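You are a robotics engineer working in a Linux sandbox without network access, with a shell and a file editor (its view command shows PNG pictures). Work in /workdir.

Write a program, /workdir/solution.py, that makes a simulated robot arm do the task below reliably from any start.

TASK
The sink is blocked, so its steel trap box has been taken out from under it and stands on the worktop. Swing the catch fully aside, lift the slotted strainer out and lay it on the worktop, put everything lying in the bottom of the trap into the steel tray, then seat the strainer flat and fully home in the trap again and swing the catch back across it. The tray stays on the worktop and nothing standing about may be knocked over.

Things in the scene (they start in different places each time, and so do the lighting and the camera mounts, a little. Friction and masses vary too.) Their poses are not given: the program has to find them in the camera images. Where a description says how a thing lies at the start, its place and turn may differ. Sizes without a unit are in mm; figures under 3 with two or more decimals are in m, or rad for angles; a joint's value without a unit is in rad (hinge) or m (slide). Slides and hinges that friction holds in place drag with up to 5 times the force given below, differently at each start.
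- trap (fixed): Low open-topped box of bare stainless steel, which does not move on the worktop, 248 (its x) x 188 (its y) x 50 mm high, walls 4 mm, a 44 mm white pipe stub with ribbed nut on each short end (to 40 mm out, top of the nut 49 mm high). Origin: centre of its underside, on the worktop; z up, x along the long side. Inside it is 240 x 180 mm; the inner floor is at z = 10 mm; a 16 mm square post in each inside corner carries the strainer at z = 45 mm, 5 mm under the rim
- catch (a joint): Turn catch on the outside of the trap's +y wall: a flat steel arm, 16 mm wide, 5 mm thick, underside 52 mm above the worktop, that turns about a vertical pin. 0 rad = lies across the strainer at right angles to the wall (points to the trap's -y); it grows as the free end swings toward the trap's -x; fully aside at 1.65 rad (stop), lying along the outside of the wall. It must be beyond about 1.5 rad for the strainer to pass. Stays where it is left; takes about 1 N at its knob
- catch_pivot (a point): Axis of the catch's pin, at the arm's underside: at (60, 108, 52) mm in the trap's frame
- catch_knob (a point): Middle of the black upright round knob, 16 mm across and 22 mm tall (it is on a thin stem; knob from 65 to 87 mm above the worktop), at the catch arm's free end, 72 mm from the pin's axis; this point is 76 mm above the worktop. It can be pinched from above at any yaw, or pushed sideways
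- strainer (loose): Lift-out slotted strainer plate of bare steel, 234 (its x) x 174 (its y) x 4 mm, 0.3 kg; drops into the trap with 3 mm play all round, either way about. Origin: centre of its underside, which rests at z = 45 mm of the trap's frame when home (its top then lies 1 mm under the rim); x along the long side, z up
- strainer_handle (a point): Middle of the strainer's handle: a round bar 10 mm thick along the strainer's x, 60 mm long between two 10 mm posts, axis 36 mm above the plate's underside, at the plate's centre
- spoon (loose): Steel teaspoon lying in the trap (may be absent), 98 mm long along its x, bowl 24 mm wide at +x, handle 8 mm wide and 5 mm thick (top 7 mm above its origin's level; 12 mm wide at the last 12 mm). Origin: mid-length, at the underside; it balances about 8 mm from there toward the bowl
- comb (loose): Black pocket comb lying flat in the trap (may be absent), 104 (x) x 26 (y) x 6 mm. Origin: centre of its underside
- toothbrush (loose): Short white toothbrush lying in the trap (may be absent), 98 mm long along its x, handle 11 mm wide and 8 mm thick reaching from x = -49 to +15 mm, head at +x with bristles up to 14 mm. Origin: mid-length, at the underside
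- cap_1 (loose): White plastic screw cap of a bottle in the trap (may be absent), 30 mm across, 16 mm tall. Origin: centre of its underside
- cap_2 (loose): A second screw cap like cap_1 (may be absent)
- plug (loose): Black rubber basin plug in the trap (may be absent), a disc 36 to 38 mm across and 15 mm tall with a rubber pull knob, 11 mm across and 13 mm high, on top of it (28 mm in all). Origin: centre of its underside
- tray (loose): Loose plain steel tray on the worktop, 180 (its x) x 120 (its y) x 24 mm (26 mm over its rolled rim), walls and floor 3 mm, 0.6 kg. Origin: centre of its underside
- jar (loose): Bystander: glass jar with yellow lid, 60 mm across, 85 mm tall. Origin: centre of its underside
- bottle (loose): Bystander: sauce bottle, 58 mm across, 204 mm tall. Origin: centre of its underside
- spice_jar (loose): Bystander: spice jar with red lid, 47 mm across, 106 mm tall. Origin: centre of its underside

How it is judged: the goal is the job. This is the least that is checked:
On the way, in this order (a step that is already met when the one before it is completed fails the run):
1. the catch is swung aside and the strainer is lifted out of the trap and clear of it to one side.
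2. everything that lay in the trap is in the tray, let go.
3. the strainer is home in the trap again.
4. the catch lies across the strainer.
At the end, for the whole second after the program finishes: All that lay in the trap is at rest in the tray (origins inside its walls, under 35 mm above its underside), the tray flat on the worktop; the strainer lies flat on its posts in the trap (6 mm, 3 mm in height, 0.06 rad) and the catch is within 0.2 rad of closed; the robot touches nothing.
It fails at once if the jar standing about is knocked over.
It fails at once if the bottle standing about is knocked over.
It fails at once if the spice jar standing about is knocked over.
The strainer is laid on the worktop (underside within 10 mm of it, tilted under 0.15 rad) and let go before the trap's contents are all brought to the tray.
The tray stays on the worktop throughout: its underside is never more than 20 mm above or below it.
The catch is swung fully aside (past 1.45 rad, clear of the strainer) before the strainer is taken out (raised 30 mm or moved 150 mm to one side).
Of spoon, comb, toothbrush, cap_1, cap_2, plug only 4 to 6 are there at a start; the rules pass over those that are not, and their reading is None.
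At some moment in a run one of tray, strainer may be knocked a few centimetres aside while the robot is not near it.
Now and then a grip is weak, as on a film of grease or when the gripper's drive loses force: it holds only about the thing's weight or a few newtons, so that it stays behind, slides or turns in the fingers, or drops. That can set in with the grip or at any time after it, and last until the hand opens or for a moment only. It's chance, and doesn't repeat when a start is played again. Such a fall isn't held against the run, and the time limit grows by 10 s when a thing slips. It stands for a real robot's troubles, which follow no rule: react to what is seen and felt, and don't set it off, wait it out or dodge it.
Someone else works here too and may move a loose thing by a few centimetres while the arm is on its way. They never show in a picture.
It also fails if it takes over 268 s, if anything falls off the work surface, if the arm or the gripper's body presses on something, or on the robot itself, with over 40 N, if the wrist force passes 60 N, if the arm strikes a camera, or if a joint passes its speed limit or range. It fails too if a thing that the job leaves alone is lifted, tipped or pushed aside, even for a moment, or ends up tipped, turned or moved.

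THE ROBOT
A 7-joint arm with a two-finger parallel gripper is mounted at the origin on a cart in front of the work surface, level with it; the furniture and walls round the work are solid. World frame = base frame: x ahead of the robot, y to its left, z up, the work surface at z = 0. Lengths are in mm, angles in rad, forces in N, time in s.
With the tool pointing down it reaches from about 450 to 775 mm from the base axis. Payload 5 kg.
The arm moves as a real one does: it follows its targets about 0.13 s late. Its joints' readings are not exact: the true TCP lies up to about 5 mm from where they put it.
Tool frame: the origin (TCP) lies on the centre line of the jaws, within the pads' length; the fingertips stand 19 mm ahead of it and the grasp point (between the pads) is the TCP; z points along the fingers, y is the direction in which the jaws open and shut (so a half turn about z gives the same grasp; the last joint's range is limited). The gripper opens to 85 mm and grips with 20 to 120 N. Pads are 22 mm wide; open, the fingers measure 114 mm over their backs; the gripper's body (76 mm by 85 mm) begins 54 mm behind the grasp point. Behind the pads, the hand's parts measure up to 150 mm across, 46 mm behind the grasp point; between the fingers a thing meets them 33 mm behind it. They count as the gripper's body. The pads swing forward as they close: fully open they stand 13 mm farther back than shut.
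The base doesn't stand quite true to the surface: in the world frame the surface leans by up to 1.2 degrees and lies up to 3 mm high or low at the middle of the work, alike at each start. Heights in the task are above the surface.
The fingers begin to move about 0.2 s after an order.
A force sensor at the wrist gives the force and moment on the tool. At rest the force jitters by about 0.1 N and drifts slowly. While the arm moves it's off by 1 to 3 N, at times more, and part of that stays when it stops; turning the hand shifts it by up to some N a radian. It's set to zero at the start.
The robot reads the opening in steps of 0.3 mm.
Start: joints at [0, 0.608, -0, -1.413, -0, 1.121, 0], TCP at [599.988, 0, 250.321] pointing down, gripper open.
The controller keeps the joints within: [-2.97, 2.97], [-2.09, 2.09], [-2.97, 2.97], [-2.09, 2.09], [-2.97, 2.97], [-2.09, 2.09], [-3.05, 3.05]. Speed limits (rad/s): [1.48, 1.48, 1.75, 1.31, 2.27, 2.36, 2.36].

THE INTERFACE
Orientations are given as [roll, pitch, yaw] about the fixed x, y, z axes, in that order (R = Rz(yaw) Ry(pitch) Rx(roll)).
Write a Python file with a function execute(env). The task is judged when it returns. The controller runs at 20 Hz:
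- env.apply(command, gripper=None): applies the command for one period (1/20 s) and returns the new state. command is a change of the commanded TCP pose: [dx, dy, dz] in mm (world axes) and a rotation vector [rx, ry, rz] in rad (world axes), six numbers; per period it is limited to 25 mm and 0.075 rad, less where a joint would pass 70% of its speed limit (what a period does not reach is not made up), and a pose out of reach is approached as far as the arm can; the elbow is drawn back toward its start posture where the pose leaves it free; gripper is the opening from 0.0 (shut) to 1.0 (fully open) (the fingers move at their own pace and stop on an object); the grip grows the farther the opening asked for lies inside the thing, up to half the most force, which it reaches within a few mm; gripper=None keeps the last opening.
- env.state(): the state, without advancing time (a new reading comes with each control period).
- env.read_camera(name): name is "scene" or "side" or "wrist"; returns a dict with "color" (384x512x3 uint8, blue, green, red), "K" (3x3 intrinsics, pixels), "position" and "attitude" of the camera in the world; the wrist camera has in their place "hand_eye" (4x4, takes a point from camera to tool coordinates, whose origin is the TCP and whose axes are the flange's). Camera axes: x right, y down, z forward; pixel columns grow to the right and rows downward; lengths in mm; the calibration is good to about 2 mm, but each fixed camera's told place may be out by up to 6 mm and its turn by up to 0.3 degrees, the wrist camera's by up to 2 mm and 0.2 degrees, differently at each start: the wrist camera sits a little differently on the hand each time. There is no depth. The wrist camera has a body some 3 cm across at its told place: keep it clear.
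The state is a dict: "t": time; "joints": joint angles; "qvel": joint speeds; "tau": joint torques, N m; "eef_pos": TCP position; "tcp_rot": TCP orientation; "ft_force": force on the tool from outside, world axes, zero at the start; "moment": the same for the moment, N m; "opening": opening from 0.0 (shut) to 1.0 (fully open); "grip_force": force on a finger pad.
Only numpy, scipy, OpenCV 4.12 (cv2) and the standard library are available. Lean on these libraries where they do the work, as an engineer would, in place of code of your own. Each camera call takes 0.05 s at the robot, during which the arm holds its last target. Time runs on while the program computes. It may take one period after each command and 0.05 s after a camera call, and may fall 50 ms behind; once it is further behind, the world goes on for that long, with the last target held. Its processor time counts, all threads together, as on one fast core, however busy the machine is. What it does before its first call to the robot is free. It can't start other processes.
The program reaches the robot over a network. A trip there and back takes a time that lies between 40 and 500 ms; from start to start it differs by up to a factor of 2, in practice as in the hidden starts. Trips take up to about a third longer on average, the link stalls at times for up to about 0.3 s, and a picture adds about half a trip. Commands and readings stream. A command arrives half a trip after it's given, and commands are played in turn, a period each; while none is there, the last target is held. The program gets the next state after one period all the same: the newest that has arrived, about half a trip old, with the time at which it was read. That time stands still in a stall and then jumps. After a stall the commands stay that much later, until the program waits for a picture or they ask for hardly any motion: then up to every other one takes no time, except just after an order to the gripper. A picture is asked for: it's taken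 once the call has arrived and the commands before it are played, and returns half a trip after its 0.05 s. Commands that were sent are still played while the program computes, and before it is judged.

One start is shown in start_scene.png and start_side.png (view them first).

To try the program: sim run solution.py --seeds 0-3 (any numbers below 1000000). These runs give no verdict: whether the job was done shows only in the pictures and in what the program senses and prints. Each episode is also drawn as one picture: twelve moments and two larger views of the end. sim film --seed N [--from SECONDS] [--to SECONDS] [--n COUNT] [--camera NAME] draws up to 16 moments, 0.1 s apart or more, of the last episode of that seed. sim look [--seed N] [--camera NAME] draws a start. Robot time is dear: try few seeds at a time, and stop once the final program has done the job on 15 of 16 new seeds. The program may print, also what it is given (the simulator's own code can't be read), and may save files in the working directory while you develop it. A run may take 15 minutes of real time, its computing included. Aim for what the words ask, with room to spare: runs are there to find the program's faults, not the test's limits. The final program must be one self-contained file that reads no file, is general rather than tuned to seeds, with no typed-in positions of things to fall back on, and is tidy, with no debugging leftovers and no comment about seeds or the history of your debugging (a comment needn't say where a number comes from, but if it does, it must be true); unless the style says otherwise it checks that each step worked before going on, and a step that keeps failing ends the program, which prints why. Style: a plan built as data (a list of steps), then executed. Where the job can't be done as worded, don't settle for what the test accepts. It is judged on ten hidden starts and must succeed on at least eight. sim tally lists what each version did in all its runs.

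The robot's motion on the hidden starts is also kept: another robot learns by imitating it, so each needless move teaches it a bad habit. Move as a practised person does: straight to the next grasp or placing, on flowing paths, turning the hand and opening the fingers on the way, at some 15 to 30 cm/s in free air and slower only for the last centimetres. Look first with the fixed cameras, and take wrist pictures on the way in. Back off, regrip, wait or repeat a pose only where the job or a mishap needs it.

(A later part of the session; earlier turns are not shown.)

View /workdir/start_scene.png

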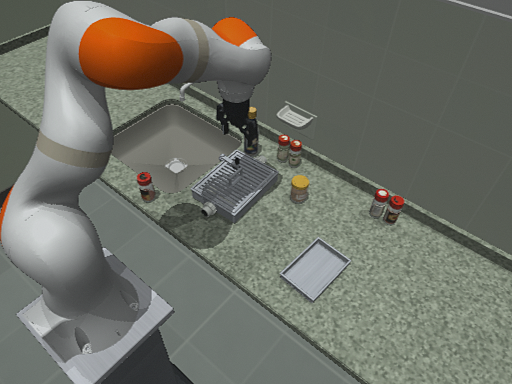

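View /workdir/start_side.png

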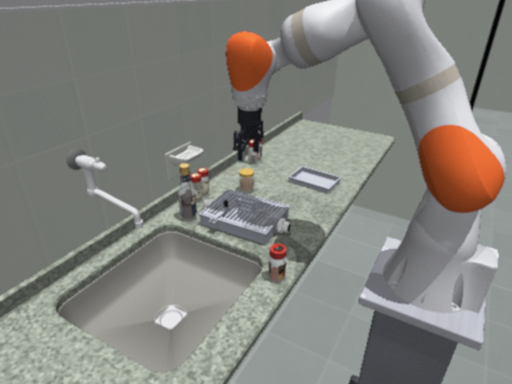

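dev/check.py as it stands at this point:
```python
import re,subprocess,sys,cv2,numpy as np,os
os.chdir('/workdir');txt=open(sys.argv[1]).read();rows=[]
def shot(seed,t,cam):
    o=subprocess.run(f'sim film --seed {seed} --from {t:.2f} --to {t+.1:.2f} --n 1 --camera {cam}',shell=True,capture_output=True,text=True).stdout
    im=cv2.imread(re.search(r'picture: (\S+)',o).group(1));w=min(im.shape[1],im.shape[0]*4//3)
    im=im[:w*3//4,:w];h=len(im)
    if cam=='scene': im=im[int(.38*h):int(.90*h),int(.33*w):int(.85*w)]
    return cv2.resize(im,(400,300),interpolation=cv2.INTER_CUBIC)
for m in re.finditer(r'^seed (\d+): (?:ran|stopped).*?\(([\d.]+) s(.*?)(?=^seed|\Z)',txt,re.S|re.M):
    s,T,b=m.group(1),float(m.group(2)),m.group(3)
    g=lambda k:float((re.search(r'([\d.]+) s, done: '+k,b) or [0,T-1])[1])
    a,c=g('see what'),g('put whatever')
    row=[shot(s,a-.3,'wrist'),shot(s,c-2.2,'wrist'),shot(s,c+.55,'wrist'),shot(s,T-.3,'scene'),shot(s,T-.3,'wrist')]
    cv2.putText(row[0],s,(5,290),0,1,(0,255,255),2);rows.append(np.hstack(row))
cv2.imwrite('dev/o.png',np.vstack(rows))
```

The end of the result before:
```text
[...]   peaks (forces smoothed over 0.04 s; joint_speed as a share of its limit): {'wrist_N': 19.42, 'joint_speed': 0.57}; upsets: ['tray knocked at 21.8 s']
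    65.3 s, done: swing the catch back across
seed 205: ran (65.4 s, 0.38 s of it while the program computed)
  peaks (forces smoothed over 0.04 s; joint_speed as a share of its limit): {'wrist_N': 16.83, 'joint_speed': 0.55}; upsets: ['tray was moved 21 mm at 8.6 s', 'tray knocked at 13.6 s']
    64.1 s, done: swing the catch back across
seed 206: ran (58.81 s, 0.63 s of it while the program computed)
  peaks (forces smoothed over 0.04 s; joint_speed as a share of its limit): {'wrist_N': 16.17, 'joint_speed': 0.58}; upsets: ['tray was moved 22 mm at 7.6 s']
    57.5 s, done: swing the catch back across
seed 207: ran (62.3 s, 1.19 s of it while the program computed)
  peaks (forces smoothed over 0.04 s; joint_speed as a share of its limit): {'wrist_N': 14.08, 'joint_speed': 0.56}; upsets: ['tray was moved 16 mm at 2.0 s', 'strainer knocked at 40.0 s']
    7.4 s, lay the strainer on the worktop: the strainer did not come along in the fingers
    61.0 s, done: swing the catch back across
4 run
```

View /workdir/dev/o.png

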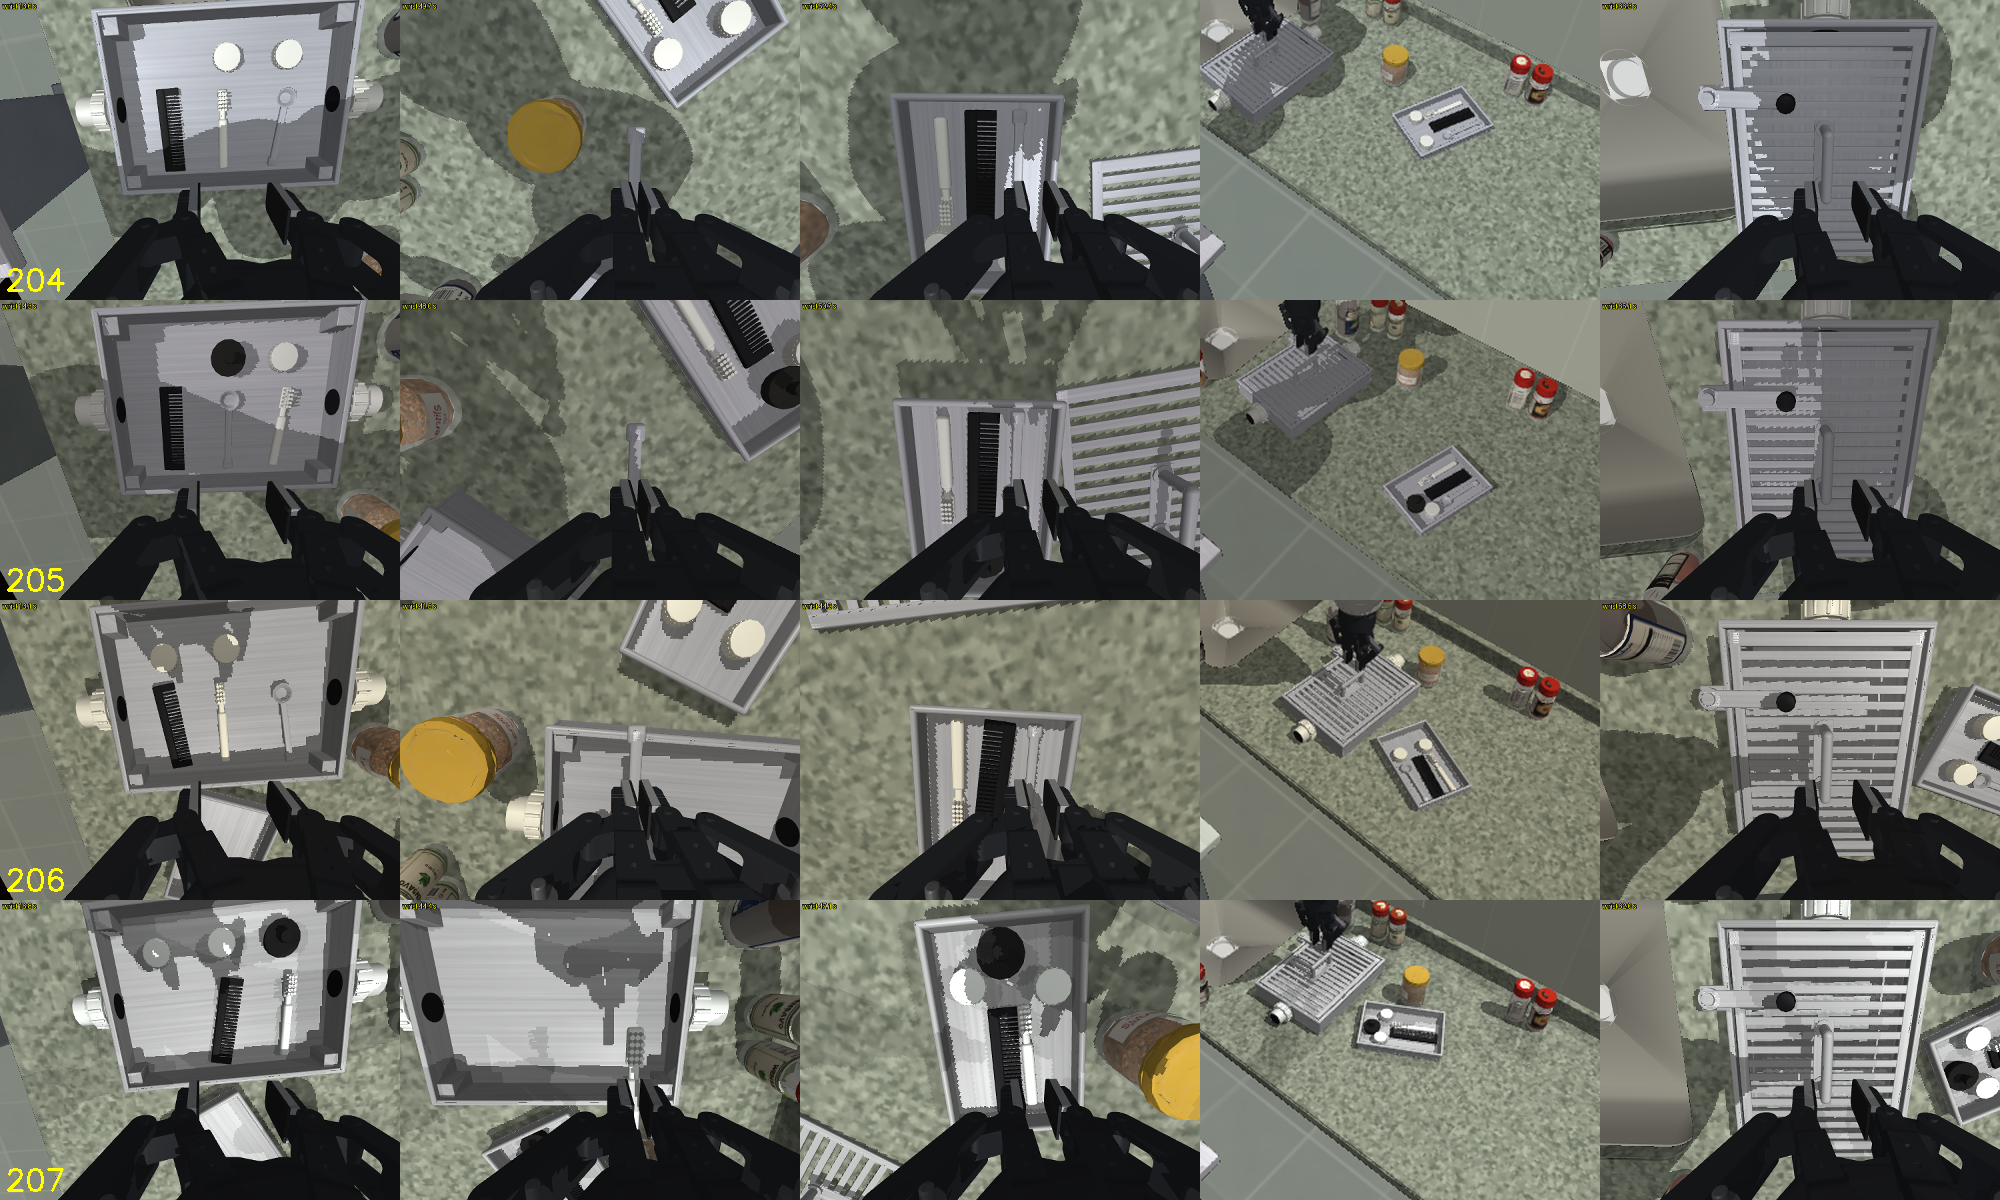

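```bash
cd /workdir; md5sum solution.py; F='done: (put|find|see|swing the catch as|lay|seat)|printed|drawn'; sim run solution.py --seeds 208-211 > dev/w3.txt 2>&1; grep -vE "$F" dev/w3.txt; python3 dev/check.py dev/w3.txt
```

```text
cfc93fe56f78775fea5d46699db6ce53  solution.py
seed 208: ran (43.65 s, 0.77 s of it while the program computed)
  peaks (forces smoothed over 0.04 s; joint_speed as a share of its limit): {'wrist_N': 21.03, 'joint_speed': 0.57}; upsets: ['tray knocked at 27.2 s']
    38.5 s, put any comb in the tray: the comb stayed behind
    39.1 s, put any comb in the tray: the comb is not where it was seen
    42.0 s, put any comb in the tray: the fingers have no room beside the comb
    42.2 s, put any comb in the tray: the fingers have no room beside the comb
    42.3 s, put any comb in the tray: the fingers have no room beside the comb
    Giving up: could not put any comb in the tray: the fingers have no room beside the comb
seed 209: ran (73.89 s, 0.47 s of it while the program computed)
  peaks (forces smoothed over 0.04 s; joint_speed as a share of its limit): {'wrist_N': 16.8, 'joint_speed': 0.55}
    23.7 s, put any cap in the tray: the cap stayed behind
    46.6 s, put any toothbrush in the tray: the toothbrush stayed behind
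    72.6 s, done: swing the catch back across
seed 210: ran (65.54 s, 1.23 s of it while the program computed)
  peaks (forces smoothed over 0.04 s; joint_speed as a share of its limit): {'wrist_N': 17.06, 'joint_speed': 0.55}; upsets: ['tray was moved 23 mm at 8.6 s', 'tray knocked at 36.8 s']
    38.3 s, put any toothbrush in the tray: the toothbrush stayed behind
    64.2 s, done: swing the catch back across
seed 211: ran (67.17 s, 0.57 s of it while the program computed)
  peaks (forces smoothed over 0.04 s; joint_speed as a share of its limit): {'wrist_N': 14.29, 'joint_speed': 0.56}; upsets: ['tray was moved 22 mm at 9.0 s', 'strainer knocked at 24.4 s']
    32.0 s, put any comb in the tray: the comb stayed behind
    65.8 s, done: swing the catch back across
4 run
```

View /workdir/dev/o.png

```bash
cd /workdir; cat dev/w3.txt | head -40; ls; ls dev | head -80; sim film --seed 208 --from 34 --to 43 --n 16 --camera wrist
```

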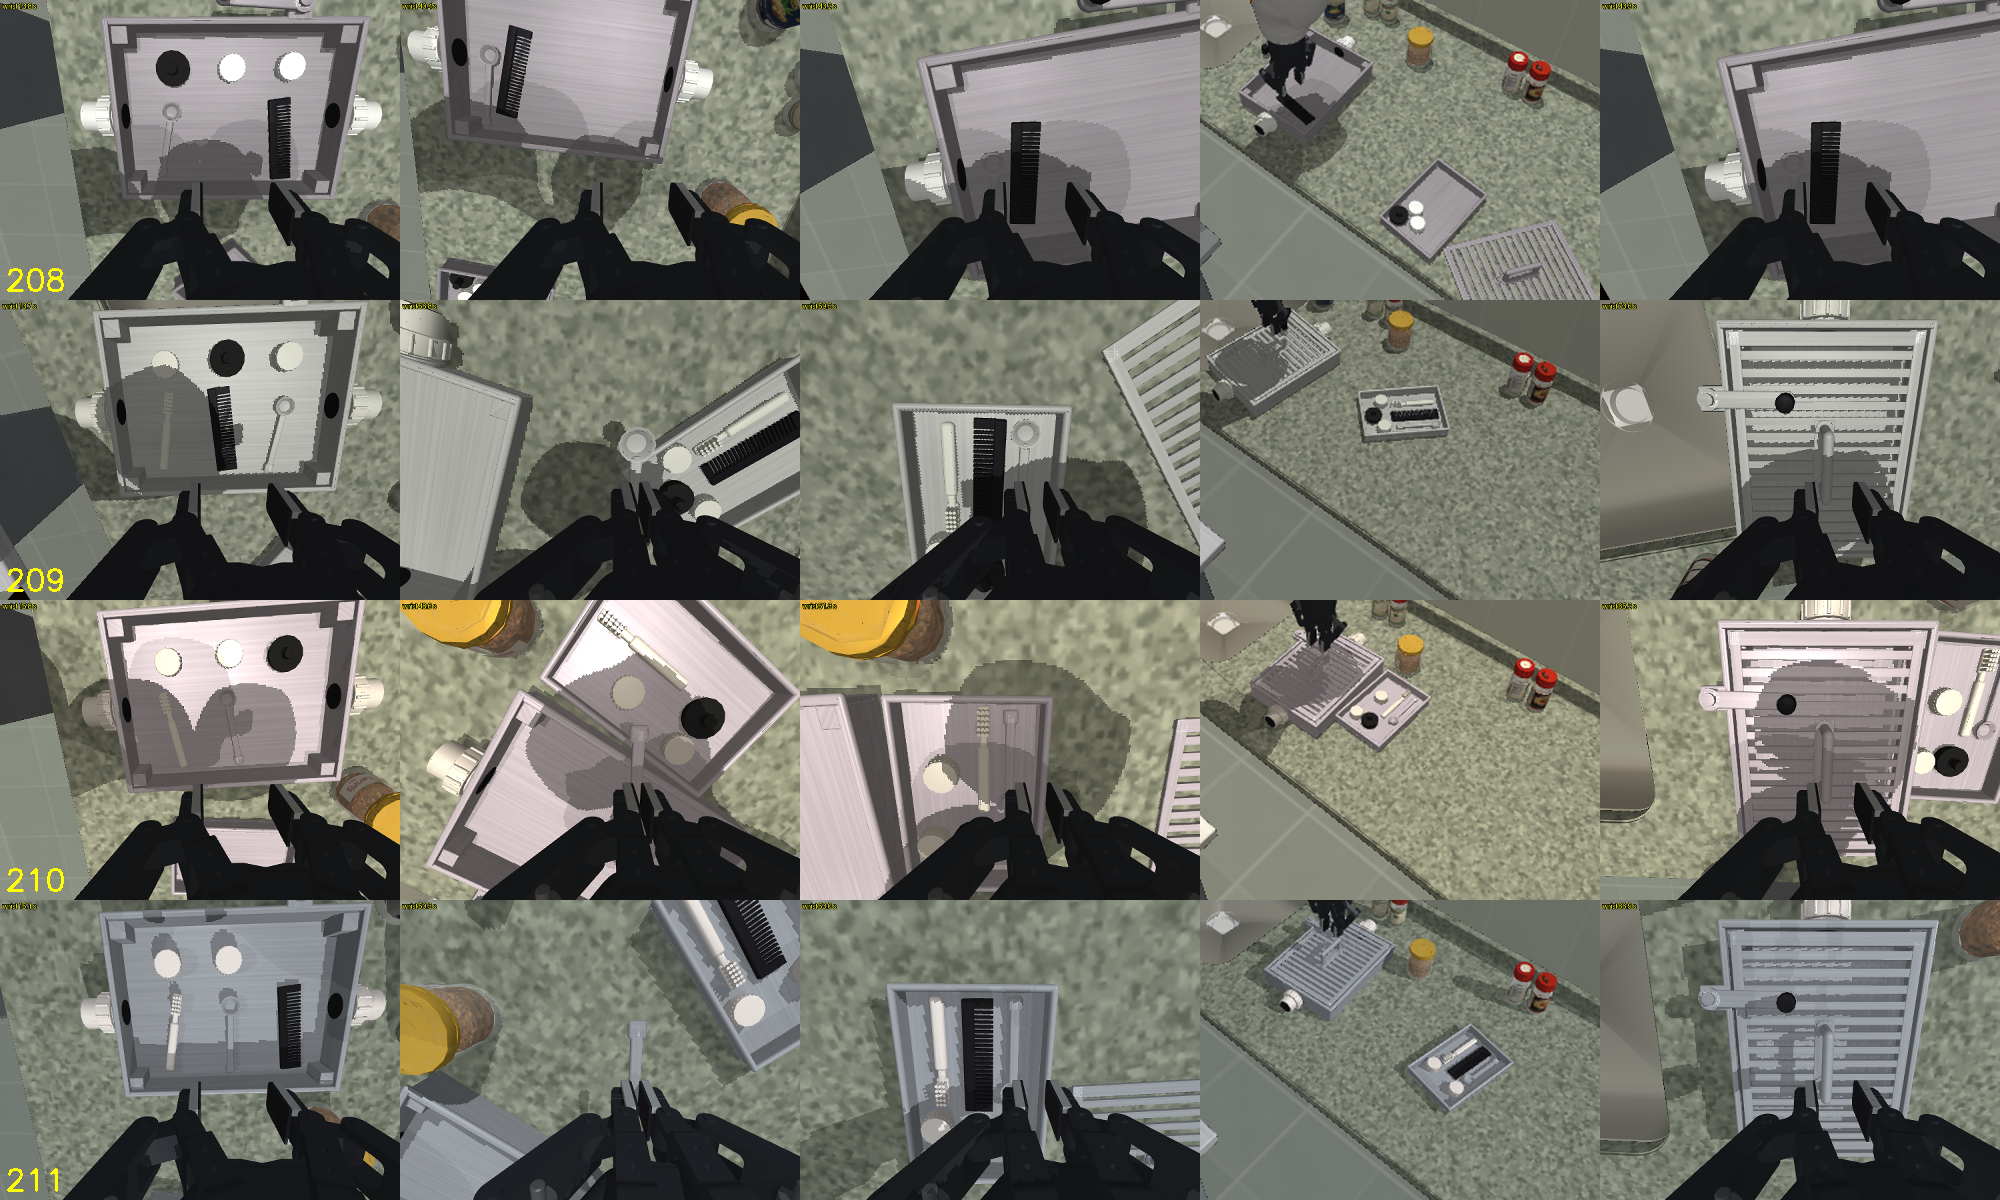

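```text
seed 208: ran (43.65 s, 0.77 s of it while the program computed)
  peaks (forces smoothed over 0.04 s; joint_speed as a share of its limit): {'wrist_N': 21.03, 'joint_speed': 0.57}; upsets: ['tray knocked at 27.2 s']
  printed:
    0.4 s, done: find the trap, the tray and what stands about
    5.4 s, done: swing the catch aside
    10.8 s, done: lay the strainer on the worktop
    14.1 s, done: see what lies in the trap
    19.6 s, done: put any plug in the tray
    34.3 s, done: put any cap in the tray
    38.5 s, put any comb in the tray: the comb stayed behind
    39.1 s, put any comb in the tray: the comb is not where it was seen
    42.0 s, put any comb in the tray: the fingers have no room beside the comb
    42.2 s, put any comb in the tray: the fingers have no room beside the comb
    42.3 s, put any comb in the tray: the fingers have no room beside the comb
    Giving up: could not put any comb in the tray: the fingers have no room beside the comb
seed 209: ran (73.89 s, 0.47 s of it while the program computed)
  peaks (forces smoothed over 0.04 s; joint_speed as a share of its limit): {'wrist_N': 16.8, 'joint_speed': 0.55}
  printed:
    0.4 s, done: find the trap, the tray and what stands about
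    5.5 s, done: swing the catch aside
    11.1 s, done: lay the strainer on the worktop
    14.0 s, done: see what lies in the trap
    19.9 s, done: put any plug in the tray
    23.7 s, put any cap in the tray: the cap stayed behind
    36.4 s, done: put any cap in the tray
    42.7 s, done: put any comb in the tray
    46.6 s, put any toothbrush in the tray: the toothbrush stayed behind
    52.1 s, done: put any toothbrush in the tray
    59.0 s, done: put any spoon in the tray
    59.0 s, done: put whatever is left in the tray
    67.5 s, done: seat the strainer in the trap
    72.6 s, done: swing the catch back across
seed 210: ran (65.54 s, 1.23 s of it while the program computed)
  peaks (forces smoothed over 0.04 s; joint_speed as a share of its limit): {'wrist_N': 17.06, 'joint_speed': 0.55}; upsets: ['tray was moved 23 mm at 8.6 s', 'tray knocked at 36.8 s']
  printed:
    0.4 s, done: find the trap, the tray and what stands about
    6.7 s, done: swing the catch aside
    13.4 s, done: lay the strainer on the worktop
    16.1 s, done: see what lies in the trap
    22.2 s, done: put any plug in the tray
dev
pics
solution.py
start_scene.png
start_side.png
P.py
brief.sh
check.py
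core.py
crash3.png
data
drun.sh
ds.py
evds.py
ex1.py
ex2.py
ex2_tail.py
ex3.py
ex4.py
inj_f.py
inj_g.py
inj_h.py
inj_i.py
inj_j.py
inj_n.py
inj_o.py
inj_p.py
inj_q.py
inject.py
irun.sh
lib.py
logger.py
looks
m1.png
m2.png
m3.png
mkds.py
mont.py
o.png
o2.png
ortho.py
out_a.txt
out_b.txt
out_c.txt
out_d.txt
out_e.txt
out_ex1.txt
out_ex2.txt
out_ex3.txt
out_f.txt
out_g.txt
out_h.txt
out_i.txt
out_j.txt
out_k.txt
out_l.txt
out_m.txt
out_n.txt
out_o.txt
out_p.txt
out_q.txt
out_r.txt
part1.py
part2.py
part2b.py
part3.py
patch1.py
patch2.py
probe.py
rec_ex1.py
rec_ex2.py
rec_ex3.py
rec_inj_f.py
rec_inj_g.py
rec_inj_h.py
rec_inj_i.py
rec_inj_j.py
rec_inj_n.py
rec_inj_o.py
rec_inj_p.py
rec_inj_q.py
rec_solution.py
ren.py
sh2.py
show.py
picture: /workdir/pics/part_146_208.png
```

View /workdir/pics/part_146_208.png

```bash
cd /workdir; sed -n 1,760p solution.py
```

```bash
cd /workdir; sed -n 760,1130p solution.py
```

```bash
cd /workdir; sed -n 1130,1500p solution.py
```

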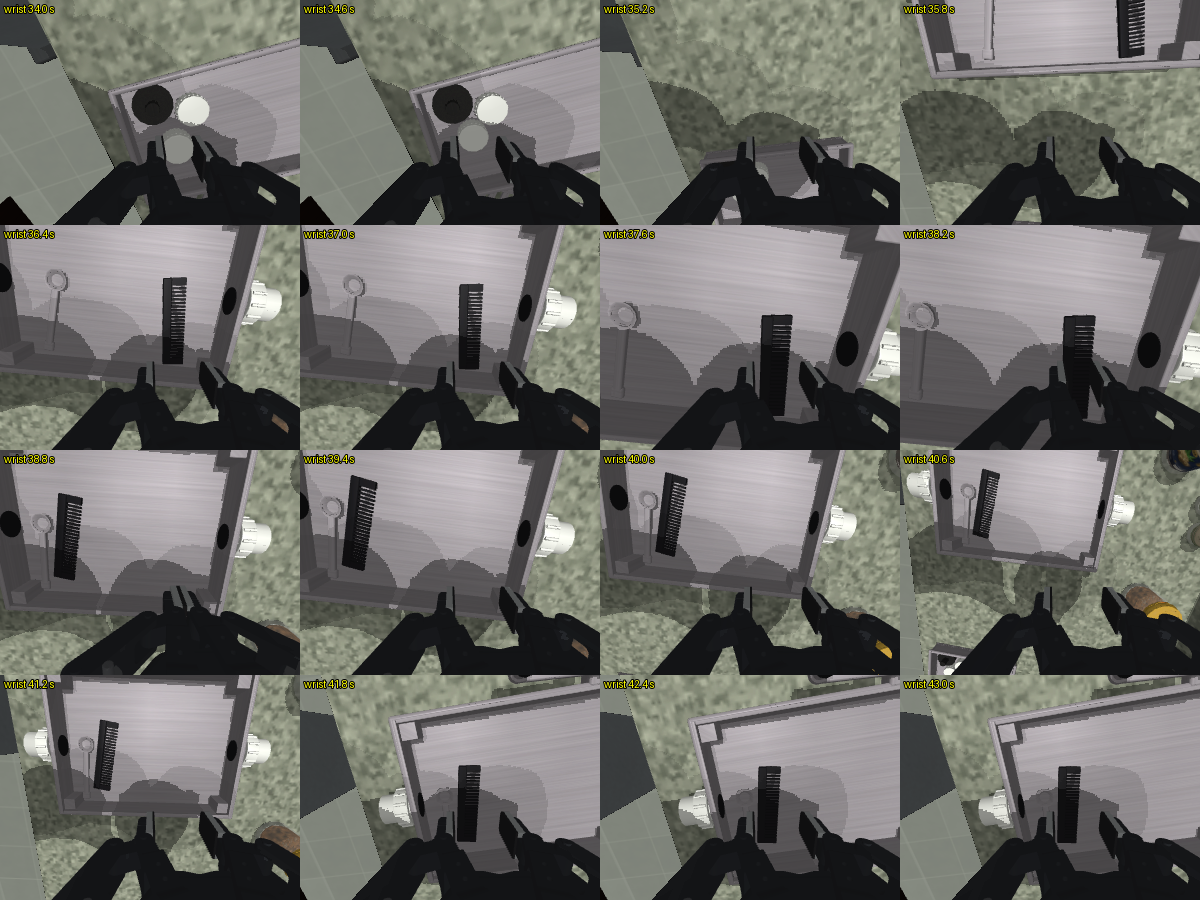

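```text
"""Empties a sink trap: catch aside, strainer out, contents into the tray, strainer home, catch across.

Everything is planned in the worktop's frame (z = 0 on the worktop; mm and rad). A pose is
(x, y, z, yaw), with (roll, pitch) added for a tilted thing. The hand points straight at the worktop,
leaning only to get at a tray beyond its upright reach; its jaws open along its y and its camera looks
ahead along its x. PLAN, at the end of the file, lists the steps.
"""
import copy
import itertools
import math
from collections import namedtuple
from typing import NamedTuple

import cv2
import numpy as np
from scipy.optimize import differential_evolution, least_squares
from scipy.spatial import ConvexHull
from scipy.spatial.transform import Rotation

cv2.setNumThreads(1)


class StepFailed(Exception):
    pass


# ---------------------------------------------------------------- geometry


def frame(x=0.0, y=0.0, z=0.0, yaw=0.0, roll=0.0, pitch=0.0):
    matrix = np.eye(4)
    matrix[:3, :3] = Rotation.from_euler("xyz", [roll, pitch, yaw]).as_matrix()
    matrix[:3, 3] = x, y, z
    return matrix


def transform(matrix, points):
    return np.asarray(points, float) @ matrix[:3, :3].T + matrix[:3, 3]


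def world(pose, points):
    return transform(frame(*pose), points)


def local(pose, points):
    return transform(np.linalg.inv(frame(*pose)), points)


def place(pose, x, y, z, yaw=0.0):
    """The pose that has these coordinates in the frame of another pose."""
    return np.r_[world(pose, [x, y, z]), pose[3] + yaw]


def relative(pose, other):
    """The inverse of place()."""
    return np.r_[local(pose, other[:3]), other[3] - pose[3]]


def above(pose, z):
    return np.array([pose[0], pose[1], z, pose[3]])


def along(*poses):
    return np.concatenate([np.linspace(a, b, 14) for a, b in zip(poses, poses[1:])])


def wrap(angle, period=2 * np.pi):
    return (angle + period / 2) % period - period / 2


def grid(x0, x1, y0, y1, step, z):
    x, y = np.meshgrid(np.arange(x0, x1, step), np.arange(y0, y1, step), indexing="ij")
    return np.stack([x, y, np.full(x.shape, z)], -1).astype(float)


def box_distance(x, y, half_x, half_y):
    """Signed distance of points from a centred rectangle."""
    x, y = np.abs(x) - half_x, np.abs(y) - half_y
    return np.hypot(np.maximum(x, 0), np.maximum(y, 0)) + np.minimum(np.maximum(x, y), 0)


def lies_over(point, pose, length, width):
    return box_distance(*local(pose[:4], point[:3])[:2], length / 2, width / 2) < 0


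def corners(length, width, *heights):
    return np.array([[a * length / 2, b * width / 2, z] for z in heights
                     for a, b in ((1, 1), (-1, 1), (-1, -1), (1, -1))])


# ---------------------------------------------------------------- the workplace and its things

# How the worktop lies under the robot's base, measured by touching it with the fingertips.
WORKTOP = frame(z=6.4, roll=-0.0112, pitch=0.007)
TO_WORKTOP = np.linalg.inv(WORKTOP)
FRONT_EDGE, BACK_EDGE, SINK_EDGE = 332.0, 875.0, 150.0

TRAP_SIZE, TRAY_SIZE, STRAINER_SIZE = (248, 188, 50), (180, 120, 26), (234, 174, 4)
TRAP_HULL = np.r_[corners(248, 188, 0), corners(252, 192, 49, 51)]
TRAY_HULL = np.r_[corners(180, 120, 0), corners(184, 124, 23, 25)]
STRAINER_HULL = corners(234, 174, 0, 4)
SEAT = 45.0  # height of the strainer's underside when it is home
BAR = 36.0  # height of the handle's axis over that underside
BAR_GRIP = np.array([5.0, 0.0, 3.0])  # TCP from the handle's middle; keeps the plate's front edge in view
LIGHT_GRIP = 9.2  # opening at which the handle is held, but slides if the plate lands early

CATCH_SHUT, CATCH_ASIDE = 0.03, 1.64
# Ways to hold the knob, the hand turning with the catch: loosely from ahead and behind or, where that has no room,
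# pinched from the sides. The overshoot takes up the play.
KnobHold = namedtuple("KnobHold", "yaw_shut yaw_aside opening overshoot")
KNOB_HOLDS = KnobHold(1.3, 0.15, 18.5, 0.035), KnobHold(1.3, -0.4, 18.5, 0.035), KnobHold(0.03, -1.58, 15.3, 0.015)

# A flat place that small things can lie on: half sizes inside, heights of floor and rim, and how near to its
# walls the middle of a thing is looked for.
Basin = namedtuple("Basin", "pose half_x half_y floor rim margin", defaults=(5,))
Thing = namedtuple("Thing", "name pose length width height certainty", defaults=(0.0,))

FEWEST_THINGS = 4
# Where each thing goes, in the tray's frame; the long ones lie along its x.
SLOTS = {"plug": [(62, 0)], "cap": [(40, 35), (40, -35)],
         "comb": [(-27, 2)], "toothbrush": [(-30, -30)], "spoon": [(-30, 32)]}


def knob_place(trap, angle, z=0.0):
    angle = np.asarray(angle, float)
    return world(trap, np.stack([60 - 72 * np.sin(angle), 108 - 72 * np.cos(angle), z + 0 * angle], -1))


# ---------------------------------------------------------------- motion

PERIOD, FULL_OPENING = 0.05, 85.0
HAND_LENGTH = 288.0  # from the wrist's centre to the TCP
LEAN_REACH = 75.0  # how much farther the TCP may go when the hand leans
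Leg = namedtuple("Leg", "pose speed blend opening", defaults=(280.0, 40.0, None))


def tip_reach(opening):
    """How far the fingertips stand ahead of the TCP; they swing back as the hand opens."""
    return 19.0 + 0.935 * (np.sqrt(57.15 ** 2 - (opening / 2 - 4.9) ** 2) - 56.94)


def upright_reach(z):
    return np.sqrt(806.0 ** 2 - (z - 72.0) ** 2)


def lean(x, y, z):
    """How far the hand has to lean outward for the TCP to get to this point."""
    return np.arcsin(np.maximum(np.hypot(x, y) - upright_reach(z), 0) / HAND_LENGTH)


def joint_angles(poses):
    """Base, shoulder, elbow, the hand's lean and the last joint for hand poses."""
    x, y, z, yaw = np.atleast_2d(poses).T
    out, up = np.minimum(np.hypot(x, y), upright_reach(z)), z - 72.0
    elbow = np.arccos((out ** 2 + up ** 2 - 420.0 ** 2 - 400.0 ** 2) / (2 * 420.0 * 400.0))
    shoulder = np.arctan2(out, up) - np.arctan2(400 * np.sin(elbow), 420 + 400 * np.cos(elbow))
    base = np.arctan2(y, x)
    return np.stack([base, shoulder, elbow, lean(x, y, z), base - yaw], -1)


def within_reach(pose, extra=0.0):
    """The pose, moved toward or away from the base and turned back as far as the arm needs."""
    out, base = np.hypot(pose[0], pose[1]), np.arctan2(pose[1], pose[0])
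    scale = np.clip(out, 425.0, upright_reach(pose[2]) + extra) / out
    return np.r_[pose[:2] * scale, pose[2], np.clip(pose[3], base - 2.9, base + 2.9)]


def turns_of(pose, step):
    """The pose turned by each multiple of step that the last joint allows."""
    base = np.arctan2(pose[1], pose[0])
    yaws = pose[3] + step * np.arange(np.ceil((base - 2.8 - pose[3]) / step), (base + 2.8 - pose[3]) / step)
    return np.c_[np.tile(pose[:3], (len(yaws), 1)), yaws]


def nearest_turn(pose, yaw):
    """Of the two ways round that give the same grasp, the one nearer to yaw."""
    return min(turns_of(pose, np.pi), key=lambda turned: abs(turned[3] - yaw))


def rounded_path(knots, legs):
    """Closely spaced points along the legs with the corners rounded, and the leg each belongs to."""
    chords = np.diff(knots, axis=0)
    lengths = np.linalg.norm(chords, axis=1) + 1e-9
    room = lengths / 2
    room[[0, -1]] = 0.9 * lengths[[0, -1]]
    points, owner, here = [knots[:1]], [[0]], knots[0]
    for i, leg in enumerate(legs):
        following = min(i + 1, len(legs) - 1)
        cut = min(leg.blend, room[i], room[following]) if following > i else 0
        before = knots[i + 1] - chords[i] * cut / lengths[i]
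        after = knots[i + 1] + chords[following] * cut / lengths[following]
        line = np.linspace(here, before, int(np.linalg.norm(before - here) * 2) + 2)[1:]
        t = np.linspace(0, 1, int(cut * 4) + 2)[1:, None]
        points += [line, (1 - t) ** 2 * before + 2 * t * (1 - t) * knots[i + 1] + t ** 2 * after]
        owner += [np.full(len(line), i), np.where(t[:, 0] > 0.5, following, i)]
        here = after
    points, owner = np.concatenate(points), np.concatenate(owner)
    distinct = np.r_[True, np.linalg.norm(np.diff(points, axis=0), axis=1) > 1e-4]
    return points[distinct], owner[distinct]


def trajectory(start, legs, acceleration=800.0):
    """One pose per period along the legs, within the joints' speeds, and the leg each belongs to."""
    scale = np.array([1, 1, 1, 150.0])
    points, owner = rounded_path(np.array([start] + [leg.pose for leg in legs], float) * scale, legs)
    if len(points) < 3:
        return [legs[-1].pose], [len(legs) - 1]
    gaps = np.linalg.norm(np.diff(points, axis=0), axis=1)
    distance = np.r_[0, np.cumsum(gaps)]
    tangent = np.gradient(points, distance, axis=0)
    curvature = np.linalg.norm(np.gradient(tangent, distance, axis=0), axis=1)
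    joint_rate = np.abs(np.gradient(joint_angles(points / scale), distance, axis=0))
    speed = np.min([np.array([leg.speed for leg in legs])[owner],
                    np.sqrt(1.5 * acceleration / (curvature + 1e-9)),
                    1.35 * scale[3] / (np.abs(tangent[:, 3]) + 1e-9),
                    (np.array([0.85, 0.85, 0.75, 0.4, 1.4]) / (joint_rate + 1e-9)).min(1)], 0)
    speed[[0, -1]] = 0
    gain = 2 * acceleration * distance
    speed = np.sqrt(np.minimum(np.minimum.accumulate(speed ** 2 - gain) + gain,
                               np.minimum.accumulate((speed ** 2 + gain)[::-1])[::-1] - gain).clip(0))
    times = np.r_[0, np.cumsum(2 * gaps / (speed[1:] + speed[:-1] + 1e-6))]
    ticks = np.linspace(0, times[-1], int(np.ceil(times[-1] / PERIOD)) + 1)[1:]
    poses = np.stack([np.interp(ticks, times, column) for column in points.T], -1) / scale
    return poses, owner[np.minimum(np.searchsorted(times, ticks), len(owner) - 1)]


class Arm:
    """Streams hand poses to the controller and keeps track of what it has been told."""

    def __init__(self, env):
        self.env = env
        self.state = env.state()
        self.target = self.measured()
        self.pose = np.r_[self.target[:3, 3], np.arctan2(self.target[1, 0], self.target[0, 0])]
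        self.ordered = FULL_OPENING

    def measured(self):
        roll, pitch, yaw = self.state["tcp_rot"]
        return TO_WORKTOP @ frame(*self.state["eef_pos"], yaw, roll, pitch)

    @property
    def opening(self):
        return self.state["opening"] * FULL_OPENING

    @property
    def force(self):
        return np.array(self.state["ft_force"], float)

    def holding(self):
        if self.ordered == LIGHT_GRIP:
            return self.state["grip_force"] > 0.3
        return self.ordered == 0 and self.opening > 2.5

    def empty(self):
        return not self.holding()

    def send(self, pose):
        goal = frame(*pose, roll=np.pi)
        sideways = np.array([pose[1], -pose[0], 0]) / np.hypot(pose[0], pose[1])
        goal[:3, :3] = Rotation.from_rotvec(lean(*pose[:3]) * sideways).as_matrix() @ goal[:3, :3]
        turn = Rotation.from_matrix(goal[:3, :3] @ self.target[:3, :3].T).as_rotvec()
        shift = goal[:3, 3] - self.target[:3, 3]
        command = np.r_[WORKTOP[:3, :3] @ shift, WORKTOP[:3, :3] @ turn]
        self.state = self.env.apply(command, self.ordered / FULL_OPENING)
        self.target, self.pose = goal, np.array(pose, float)

    def move(self, *legs, stop=None):
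        """Follows the legs in one motion; returns False if stop() ended it early."""
        for pose, index in zip(*trajectory(self.pose, legs)):
            if legs[index].opening is not None:
                self.ordered = legs[index].opening
            self.send(pose)
            if stop and stop():
                return False
        return True

    def lower(self, goal, speed=60.0, opening=None):
        """Down to the goal, slowly at the end. Backs off and returns False if it meets something or loses its load."""
        rest, loaded = self.force, self.holding()
        legs = [Leg(above(goal, goal[2] + rise), pace, 20, opening) for rise, pace in ((30, 220), (12, 160))
                if self.pose[2] > goal[2] + rise + 5]
        if self.move(*legs, Leg(goal, speed, 0, opening),
                     stop=lambda: np.linalg.norm(self.force - rest) > 14 or (loaded and self.empty())):
            return True
        clear = self.measured()[2, 3] + 4
        while self.pose[2] < clear:
            self.send(above(self.pose, min(self.pose[2] + 9, clear)))
        return False

    def settle(self, within):
        for _ in range(20):
            if np.linalg.norm(self.measured()[:3, 3] - self.pose[:3]) < within:
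                return
            self.send(self.pose)
        if np.abs(self.state["qvel"]).max() < 0.005:
            self.target = self.measured()  # at rest but not there: the controller has cut a command short

    def grip(self, opening, meanwhile=None):
        """Orders an opening and waits until the fingers have got there or stopped on a thing."""
        start, began = self.opening, self.state["t"]
        self.ordered = opening
        if meanwhile:
            self.send(self.pose)
            meanwhile()
        for _ in range(40):
            before, then = self.opening, self.state["t"]
            self.send(self.pose)
            under_way = abs(self.opening - start) > 2 or self.state["t"] > began + 0.7
            stopped = self.state["t"] > then + 0.03 and abs(self.opening - before) < 0.5
            if abs(self.opening - opening) < 1 or (under_way and stopped):
                break

    def picture(self, name):
        if name == "wrist":
            self.settle(3.0)
        shot = self.env.read_camera(name)
        self.state = self.env.state()
        if name != "wrist":
            roll, pitch, yaw = shot["attitude"]
            return Picture(shot, TO_WORKTOP @ frame(*shot["position"], yaw, roll, pitch))
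        tool = self.measured()
        picture = Picture(shot, tool @ np.asarray(shot["hand_eye"]))
        return picture.without(picture.cover(transform(tool, piece) for piece in hand_pieces(self.opening)))


def arm_pieces(pose):
    """Convex pieces that together cover the whole arm when the hand is at this pose."""
    base, shoulder = joint_angles(pose)[0, :2]
    elbow = [420 * np.sin(shoulder) * np.cos(base), 420 * np.sin(shoulder) * np.sin(base), 360 + 420 * np.cos(shoulder)]
    joints = [pose[:3] + [0, 0, 80], pose[:3] + [0, 0, HAND_LENGTH], elbow, [0, 0, 360]]
    cube = corners(190, 190, -105, 105)
    return [np.r_[cube + one, cube + other] for one, other in zip(joints, joints[1:])]


def hand_pieces(opening):
    """Convex pieces, in the tool frame, that together cover the hand as the wrist camera sees it."""
    gap, tip = opening / 2, tip_reach(opening)
    pad = [(12, gap - 1.5, gap + 8.5, tip + 1), (13, gap - 1.5, gap + 10, tip - 40)]
    finger = [(10, gap + 3, gap + 17, tip - 14), (12, gap - 1, gap + 18, tip - 41),
              (16, gap / 2 - 2, gap + 8, tip - 60)]
    links = [(11, gap + 5, gap + 36, tip - 45), (12, 0, 80, -90), (15, 0, 30, -52)]
    return [np.array([[a * x, side * y, z] for x, y0, y1, z in piece for y in (y0, y1) for a in (-1, 1)])
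            for piece in (pad, finger, links) for side in (-1, 1)]
< truncated lines 344-484 >
..., pose[free], loss="soft_l1" if reach > 4 else "cauchy", f_scale=0.5,
                            x_scale=slack, max_nfev=15, xtol=1e-6, ftol=1e-3)
        pose[free] = fit.x
    agreeing = normals[np.abs(fit.fun[:len(normals)]) < 1.2]
    return pose, np.linalg.eigvalsh(agreeing.T @ agreeing)[0] * (bare < 0.2 * len(agreeing))


def find_box(picture, last, size, hull, skip, anywhere=False):
    """A steel box on the worktop, near its last pose or else, if asked, anywhere; None if it is not seen."""
    searches = [(np.repeat(last[:2], 2) + [-64, 65, -64, 65], np.arange(-0.48, 0.49, 0.08))]
    searches += [((FRONT_EDGE, 800, -780, SINK_EDGE), np.arange(-1.56, 1.6, 0.12))] if anywhere else []
    for area, turns in searches:
        pose, support = fit_outline(picture, search_box(picture, size, area, last[3] + turns, skip), hull)
        if support > 8 and not any(lies_over(pose, *box) for box in skip):
            return pose
    return None


def catch_angle(picture, trap):
    """The angle at which the black knob stands out most from what is round it."""
    angles = np.arange(-0.3, 1.8, 0.005)

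    def brightness(radius, *heights):
        ring = [[radius * np.cos(a), radius * np.sin(a), z] for z in heights for a in np.arange(12) * np.pi / 6]
        values = picture.sample(picture.grey, picture.project(knob_place(trap, angles)[:, None] + ring))
        return np.log(np.nan_to_num(values, nan=110) + 10)

    knob = np.c_[brightness(7, 85, 76, 67), brightness(3, 85, 76, 67)].mean(1)
    contrast = np.median(brightness(17, 76), axis=1) - knob
    best = contrast.argmax()
    if contrast[best] < 0.2:
        raise StepFailed("the catch's knob is not to be seen")
    weight = np.maximum(knob[best] + 0.1 - knob, 0) * (np.abs(angles - angles[best]) < 0.12)
    return (angles * weight).sum() / weight.sum()


def coloured_lids(picture, hues, saturation, z):
    """(x, y, width) of the patches of one colour, taken to lie at height z."""
    hue, strength, value = cv2.split(cv2.cvtColor(picture.color, cv2.COLOR_BGR2HSV))
    mask = np.isin(hue, hues) & (strength > saturation) & (value > 40)
    _, _, stats, centres = cv2.connectedComponentsWithStats(mask.astype(np.uint8))
    lids = []
    for stat, centre in zip(stats[1:], centres[1:]):
        point = picture.at_height(centre, z)
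        depth = (point - picture.pose[:3, 3]) @ picture.pose[:3, 2]
        if 20 < stat[cv2.CC_STAT_AREA] < 700 and FRONT_EDGE < point[0] < BACK_EDGE and abs(point[1]) < 700:
            lids.append(np.r_[point[:2], stat[cv2.CC_STAT_WIDTH] * depth / picture.K[0, 0]])
    return lids


def find_jar(scene):
    """(x, y) of the jar, found by its broad yellow lid, or None."""
    lids = [lid for lid in coloured_lids(scene, YELLOW, 110, 77) if lid[2] > 48]
    return min(lids, key=lambda lid: abs(lid[2] - 60))[:2] if lids else None


def find_bystanders(scene, side):
    """The jar, the bottle and the red-lidded jars as posts, in that order."""
    jar = find_jar(scene)
    if jar is None:
        raise StepFailed("the jar is not to be seen")
    jar_as_bottle = side.at_height(side.project([*jar, 77]), 185)
    bottles = [lid for lid in coloured_lids(side, YELLOW, 95, 185)
               if 15 < lid[2] < 42 and np.hypot(*(lid[:2] - jar_as_bottle[:2])) > 50]
    if not bottles:
        raise StepFailed("the bottle is not to be seen")
    bottle = min(bottles, key=lambda lid: lid[1])
    posts = [[*jar, 31, 85], [*bottle[:2], 34, 150], [*bottle[:2], 23, 204]]
    for picture in (scene, side):
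        for x, y, width in coloured_lids(picture, RED, 140, 96):
            if 30 < width < 75 and all(np.hypot(x - post[0], y - post[1]) > 30 for post in posts[3:]):
                posts.append([x, y, 25, 106])
    return np.array(posts)


def resting_pose(x, y, yaw, posts):
    """How the strainer comes to lie at this place, on the worktop and on whatever posts are under it."""
    points = local((x, y, 0, yaw), posts[:, [0, 1, 3]])
    points = np.r_[points[(np.abs(points[:, :2]) < [118, 88]).all(1)], corners(236, 176, 0), [[0, 0, -50]]]
    faces = ConvexHull(points).equations
    nx, ny, nz, offset = min(faces[faces[:, 2] > 0.3], key=lambda face: -face[3] / face[2])
    return np.array([x, y, -offset / nz, yaw, -np.arcsin(ny), np.arctan2(nx, nz)])


def plate_pixels(picture):
    """1 where a picture shows slotted steel, -1 where it shows worktop, 0 where it says nothing."""
    steel, worktop = picture.levels
    known = ~np.isnan(picture.chroma)
    share = cv2.blur(np.where(known, (picture.chroma - steel) / (worktop - steel), 1).astype(np.float32), (3, 3))
    plate = cv2.morphologyEx(np.uint8(share < 0.45), cv2.MORPH_OPEN, np.ones((2, 2)))
    plate = cv2.morphologyEx(plate, cv2.MORPH_CLOSE, cv2.getStructuringElement(cv2.MORPH_ELLIPSE, (13, 13)))
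    return np.where(known, 2.0 * plate - 1, 0)


def find_fallen_strainer(picture, gain, guess, posts):
    """The resting pose near the guess that covers the most plate pixels, and their net number."""

    def cost(shift):
        pose = resting_pose(*guess[[0, 1, 3]] + shift, posts)
        return 0.02 * np.sum((shift * [1, 1, 100]) ** 2) - gain[picture.cover([world(pose, STRAINER_HULL)])].sum()

    found = differential_evolution(cost, [(-110, 110), (-110, 110), (-0.6, 0.6)], x0=np.zeros(3), popsize=12,
                                   maxiter=35, tol=1e-3, polish=False, rng=np.random.default_rng(0))
    return resting_pose(*guess[[0, 1, 3]] + found.x, posts), -found.fun


# ---------------------------------------------------------------- seeing the small things
# An outline is a list of parts; a part has one row per edge point: x, y, direction of the outward normal.


def arc_part(x, radius, first, last, count=8):
    angles = np.linspace(first, last, count, endpoint=False)
    return np.c_[x + radius * np.cos(angles), radius * np.sin(angles), angles]


def ring_parts(x, radius, count):
    return [arc_part(x, radius, a, a + 2 * np.pi / count) for a in np.arange(count) * 2 * np.pi / count]


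def side_parts(x0, x1, half, count=8):
    return [np.c_[np.linspace(x0, x1, count), np.full(count, side * half), np.full(count, side * np.pi / 2)]
            for side in (-1, 1)]


def end_parts(x, half, count=3):
    return [np.c_[np.full(count, side * x), np.linspace(-half, half, count), np.full(count, (1 - side) * np.pi / 2)]
            for side in (-1, 1)]


def merged(parts, turn=0.0):
    """One part made of several; a half turn makes the step in brightness go the other way."""
    return [np.concatenate(parts) + [0, 0, turn]]


COMB = side_parts(-48, -3, 12.5) + side_parts(3, 48, 12.5) + merged(end_parts(52, 8))
TOOTHBRUSH = (side_parts(-45, -17, 4.3) + side_parts(-14, 13, 4.3)
              + merged(end_parts(48, 2.5) + side_parts(18, 22, 2.5, 2) + side_parts(28, 45, 5.1, 3)))
SPOON = (side_parts(-34, 22, 2.9, 14) + ring_parts(37, 6.2, 2)
         + merged(side_parts(-34, 22, 5) + [arc_part(37, 11.5, -2.4, 2.8, 14)], np.pi))
PLATE_EDGES = merged(side_parts(-10, 100, 86.7, 20) + end_parts(116.7, 65, 16)[1:])


class Look(NamedTuple):
    """How a thing shows in a picture."""

    size: tuple
    outline: list
    levels: tuple  # heights of the outline, and of a lower one that may show on the camera's side
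    turns: float  # the angle after which it looks the same again; 0 if it is round
    score: float  # the least that counts as a match
    contrast: float  # the expected step in log brightness, going into the thing
    blur: float = 0.9
    any_step: float = 9.0  # steps this large count for something whichever way they go, as shadows can reverse them
    brushing: float = 0.0  # distrust of edges that run along the brush marks of the floor
    run: int = 0  # faint edges are averaged over this many cells each way along their length
    tinted: float = 0.0  # what is added to the score where the colour differs from the floor's
    unseen: float = 0.1  # what a hidden piece of the outline counts for


LOOKS = {
    "comb": Look((104, 26, 6), COMB, (4,), np.pi, 0.45, -0.6, blur=2.0),
    "plug": Look((38, 38, 28), ring_parts(0, 18.5, 4), (15, 1), 0, 0.55, -0.6, blur=2.0),
    "cap": Look((30, 30, 16), ring_parts(0, 14.5, 4), (16, 1), 0, 0.68, 0.05, blur=0.8, any_step=0.04, tinted=0.25),
    "toothbrush": Look((98, 11, 14), TOOTHBRUSH, (6,), 2 * np.pi, 0.58, 0.06, any_step=0.2, brushing=3.0),
    "spoon": Look((98, 8, 7), SPOON, (3.5,), 2 * np.pi, 0.5, 0.012, any_step=0.25, brushing=6.0, run=3),
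}
PLATE = Look(STRAINER_SIZE, PLATE_EDGES, (4,), np.pi, 0.6, 0.1)
DIRECTIONS = 16


def edge_responses(view, look):
    """For each direction, how much each cell of a plan view looks like the thing's edge with that outward normal."""
    hidden = np.isnan(view)
    smooth = cv2.GaussianBlur(np.log(np.nan_to_num(view, nan=90) + 8), (0, 0), look.blur)
    gx, gy = (cv2.Sobel(smooth, cv2.CV_32F, *order, scale=-0.31 * look.blur / look.contrast)
              for order in ((0, 1), (1, 0)))
    hidden = cv2.dilate(hidden.astype(np.uint8), np.ones((int(2 * look.blur + 1) * 2 + 1,) * 2)) > 0
    gx[hidden] = gy[hidden] = 0
    if look.brushing:
        streaks = np.ma.median(np.ma.array(gy, mask=hidden)[::5], axis=0).filled(0)
        gy -= np.where((~hidden).sum(0) > 130, streaks, 0)
    total = gx * gx + gy * gy
    large = (look.any_step / look.contrast) ** 2
    responses = np.empty((DIRECTIONS,) + hidden.shape, np.float32)
    for k in range(DIRECTIONS // 2):
        cos, sin = math.cos(2 * np.pi * k / DIRECTIONS), math.sin(2 * np.pi * k / DIRECTIONS)
        across, lengthwise = gx * cos + gy * sin, gy * cos - gx * sin
        unsigned = (0.8 * (2 * across * across - total) - 0.3 * large) / (total + large)
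        if look.run:
            x, y = np.mgrid[-look.run:look.run + 1, -look.run:look.run + 1]
            line = np.maximum(1 - np.abs(x * cos + y * sin), 0) * (np.hypot(x, y) < look.run + 0.5)
            across, lengthwise = (cv2.filter2D(slope, -1, line / line.sum()) for slope in (across, lengthwise))
        size = across * across + lengthwise * lengthwise + 1e-9
        signed = across * across * across / (size * np.sqrt(size + 0.5 + look.brushing * sin * sin))
        responses[k], responses[k + DIRECTIONS // 2] = np.maximum(signed, unsigned), np.maximum(-signed, unsigned)
    responses[:, hidden] = look.unseen
    return responses


def tinted_patches(view, known):
    """From 0 to 1, how clearly the 19 mm round each cell of a colour plan view differ in tint from the floor."""
    logs = np.log(view.astype(np.float32) + 8)
    tint = logs[..., ::2] - logs[..., 1:2]
    tint = np.where(known[..., None], tint - np.median(tint[known][::5], axis=0), 0) if known.any() else 0 * tint
    tint = np.linalg.norm(cv2.GaussianBlur(tint, (0, 0), 2), axis=2)
    return np.minimum(cv2.erode(tint, cv2.getStructuringElement(cv2.MORPH_ELLIPSE, (19, 19))) / 0.015, 1)


def match_outline(responses, outline, window, yaws, bonus=0.0):
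    """For each yaw the best (score, row, column, yaw) of an outline whose origin lies within a window of cells."""
    i0, i1, j0, j1 = window
    matches = []
    for yaw in yaws:
        cos, sin = np.cos(yaw), np.sin(yaw)
        parts = []
        for part in outline:
            cells = np.round(np.c_[part[:, 0] * cos - part[:, 1] * sin, part[:, 0] * sin + part[:, 1] * cos,
                                   (part[:, 2] + yaw) * DIRECTIONS / (2 * np.pi)]).astype(int)
            total = np.zeros((i1 - i0, j1 - j0), np.float32)
            for i, j, direction in cells.tolist():
                total += responses[direction % DIRECTIONS, i0 + i:i1 + i, j0 + j:j1 + j]
            parts.append(total / len(part))
        score = 0.7 * sum(parts) / len(parts) + 0.3 * np.minimum.reduce(parts) + bonus
        i, j = np.unravel_index(score.argmax(), score.shape)
        matches.append((score[i, j], i0 + i, j0 + j, yaw))
    return matches


def match_look(picture, basin, look, others=(), near=None, leeway=(45, 0.42)):
    """Best (score, pose) of a thing on a basin's floor, anywhere or near a pose, but not where others lie."""
    pad, limits = int(np.hypot(*look.size[:2]) / 2) + 8, np.array([basin.half_x, basin.half_y])
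    low, high, yaws = basin.margin - limits, limits - basin.margin, np.arange(0, look.turns or 0.01, 0.08)
    if near is not None:
        centre = np.clip(local(basin.pose, near[:3])[:2], low, high).astype(int)
        low, high = np.maximum(low, centre - leeway[0]), np.minimum(high, centre + leeway[0])
        if look.turns:
            yaws = near[3] - basin.pose[3] + np.linspace(-leeway[1], leeway[1], 13)
    origin, shape = low - pad, tuple((high - low + 2 * pad + 1).tolist())
    eye = local(basin.pose, picture.pose[:3, 3])
    responses, bonus = [], 0.0
    for level in look.levels:
        corner = place(basin.pose, *origin, basin.floor + level)
        view = picture.plan_view(picture.grey, corner, shape)
        for axis, cells in enumerate((view, view.T)):
            ray, z = origin[axis] + np.arange(len(cells)) - eye[axis], basin.floor + level
            for height in (basin.floor, max(basin.rim, z)):
                cells[np.abs(eye[axis] + ray * (eye[2] - height) / (eye[2] - z)) > limits[axis] + 1] = np.nan
        if look.tinted and not responses:
            bonus = look.tinted * tinted_patches(picture.plan_view(picture.color, corner, shape), view > 42)
            bonus = bonus[pad:-pad, pad:-pad]
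        responses.append(edge_responses(view, look))
    responses, lower = responses[0], responses[-1]
    if len(look.levels) > 1:
        x, y = np.ogrid[:shape[0], :shape[1]]
        for k, angle in enumerate(np.arange(DIRECTIONS) * 2 * np.pi / DIRECTIONS):
            facing = (eye[0] - origin[0] - x) * np.cos(angle) + (eye[1] - origin[1] - y) * np.sin(angle) > 0
            np.maximum(responses[k], lower[k], out=responses[k], where=facing)
    taken = np.zeros(shape, np.uint8)
    for other in others:
        for x, y, radius, _ in thing_posts(other):
            cell = np.round(local(basin.pose, [x, y, 0])[:2] - origin).astype(int)
            cv2.circle(taken, cell[::-1].tolist(), int(radius + 1), 1, -1)
    responses[:, taken > 0] = 0
    window = pad, shape[0] - pad, pad, shape[1] - pad
    matches = match_outline(responses, look.outline, window, yaws, bonus)
    if look.turns:
        for _, i, j, yaw in sorted(matches)[-4 if near is None else -1:]:
            window = i - 2, i + 3, j - 2, j + 3
            matches += match_outline(responses, look.outline, window, yaw + np.arange(-3, 4) * 0.014)
    score, i, j, yaw = max(matches)
    return score, place(basin.pose, origin[0] + i, origin[1] + j, basin.floor, yaw)


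def find_thing(picture, basin, name, others=(), near=None, look=None, ease=0.0, leeway=45):
    """The best match as a Thing, or None if it falls short of the needed score by more than ease."""
    look = look or LOOKS[name]
    score, pose = match_look(picture, basin, look, others, near, (leeway, 0.42))
```

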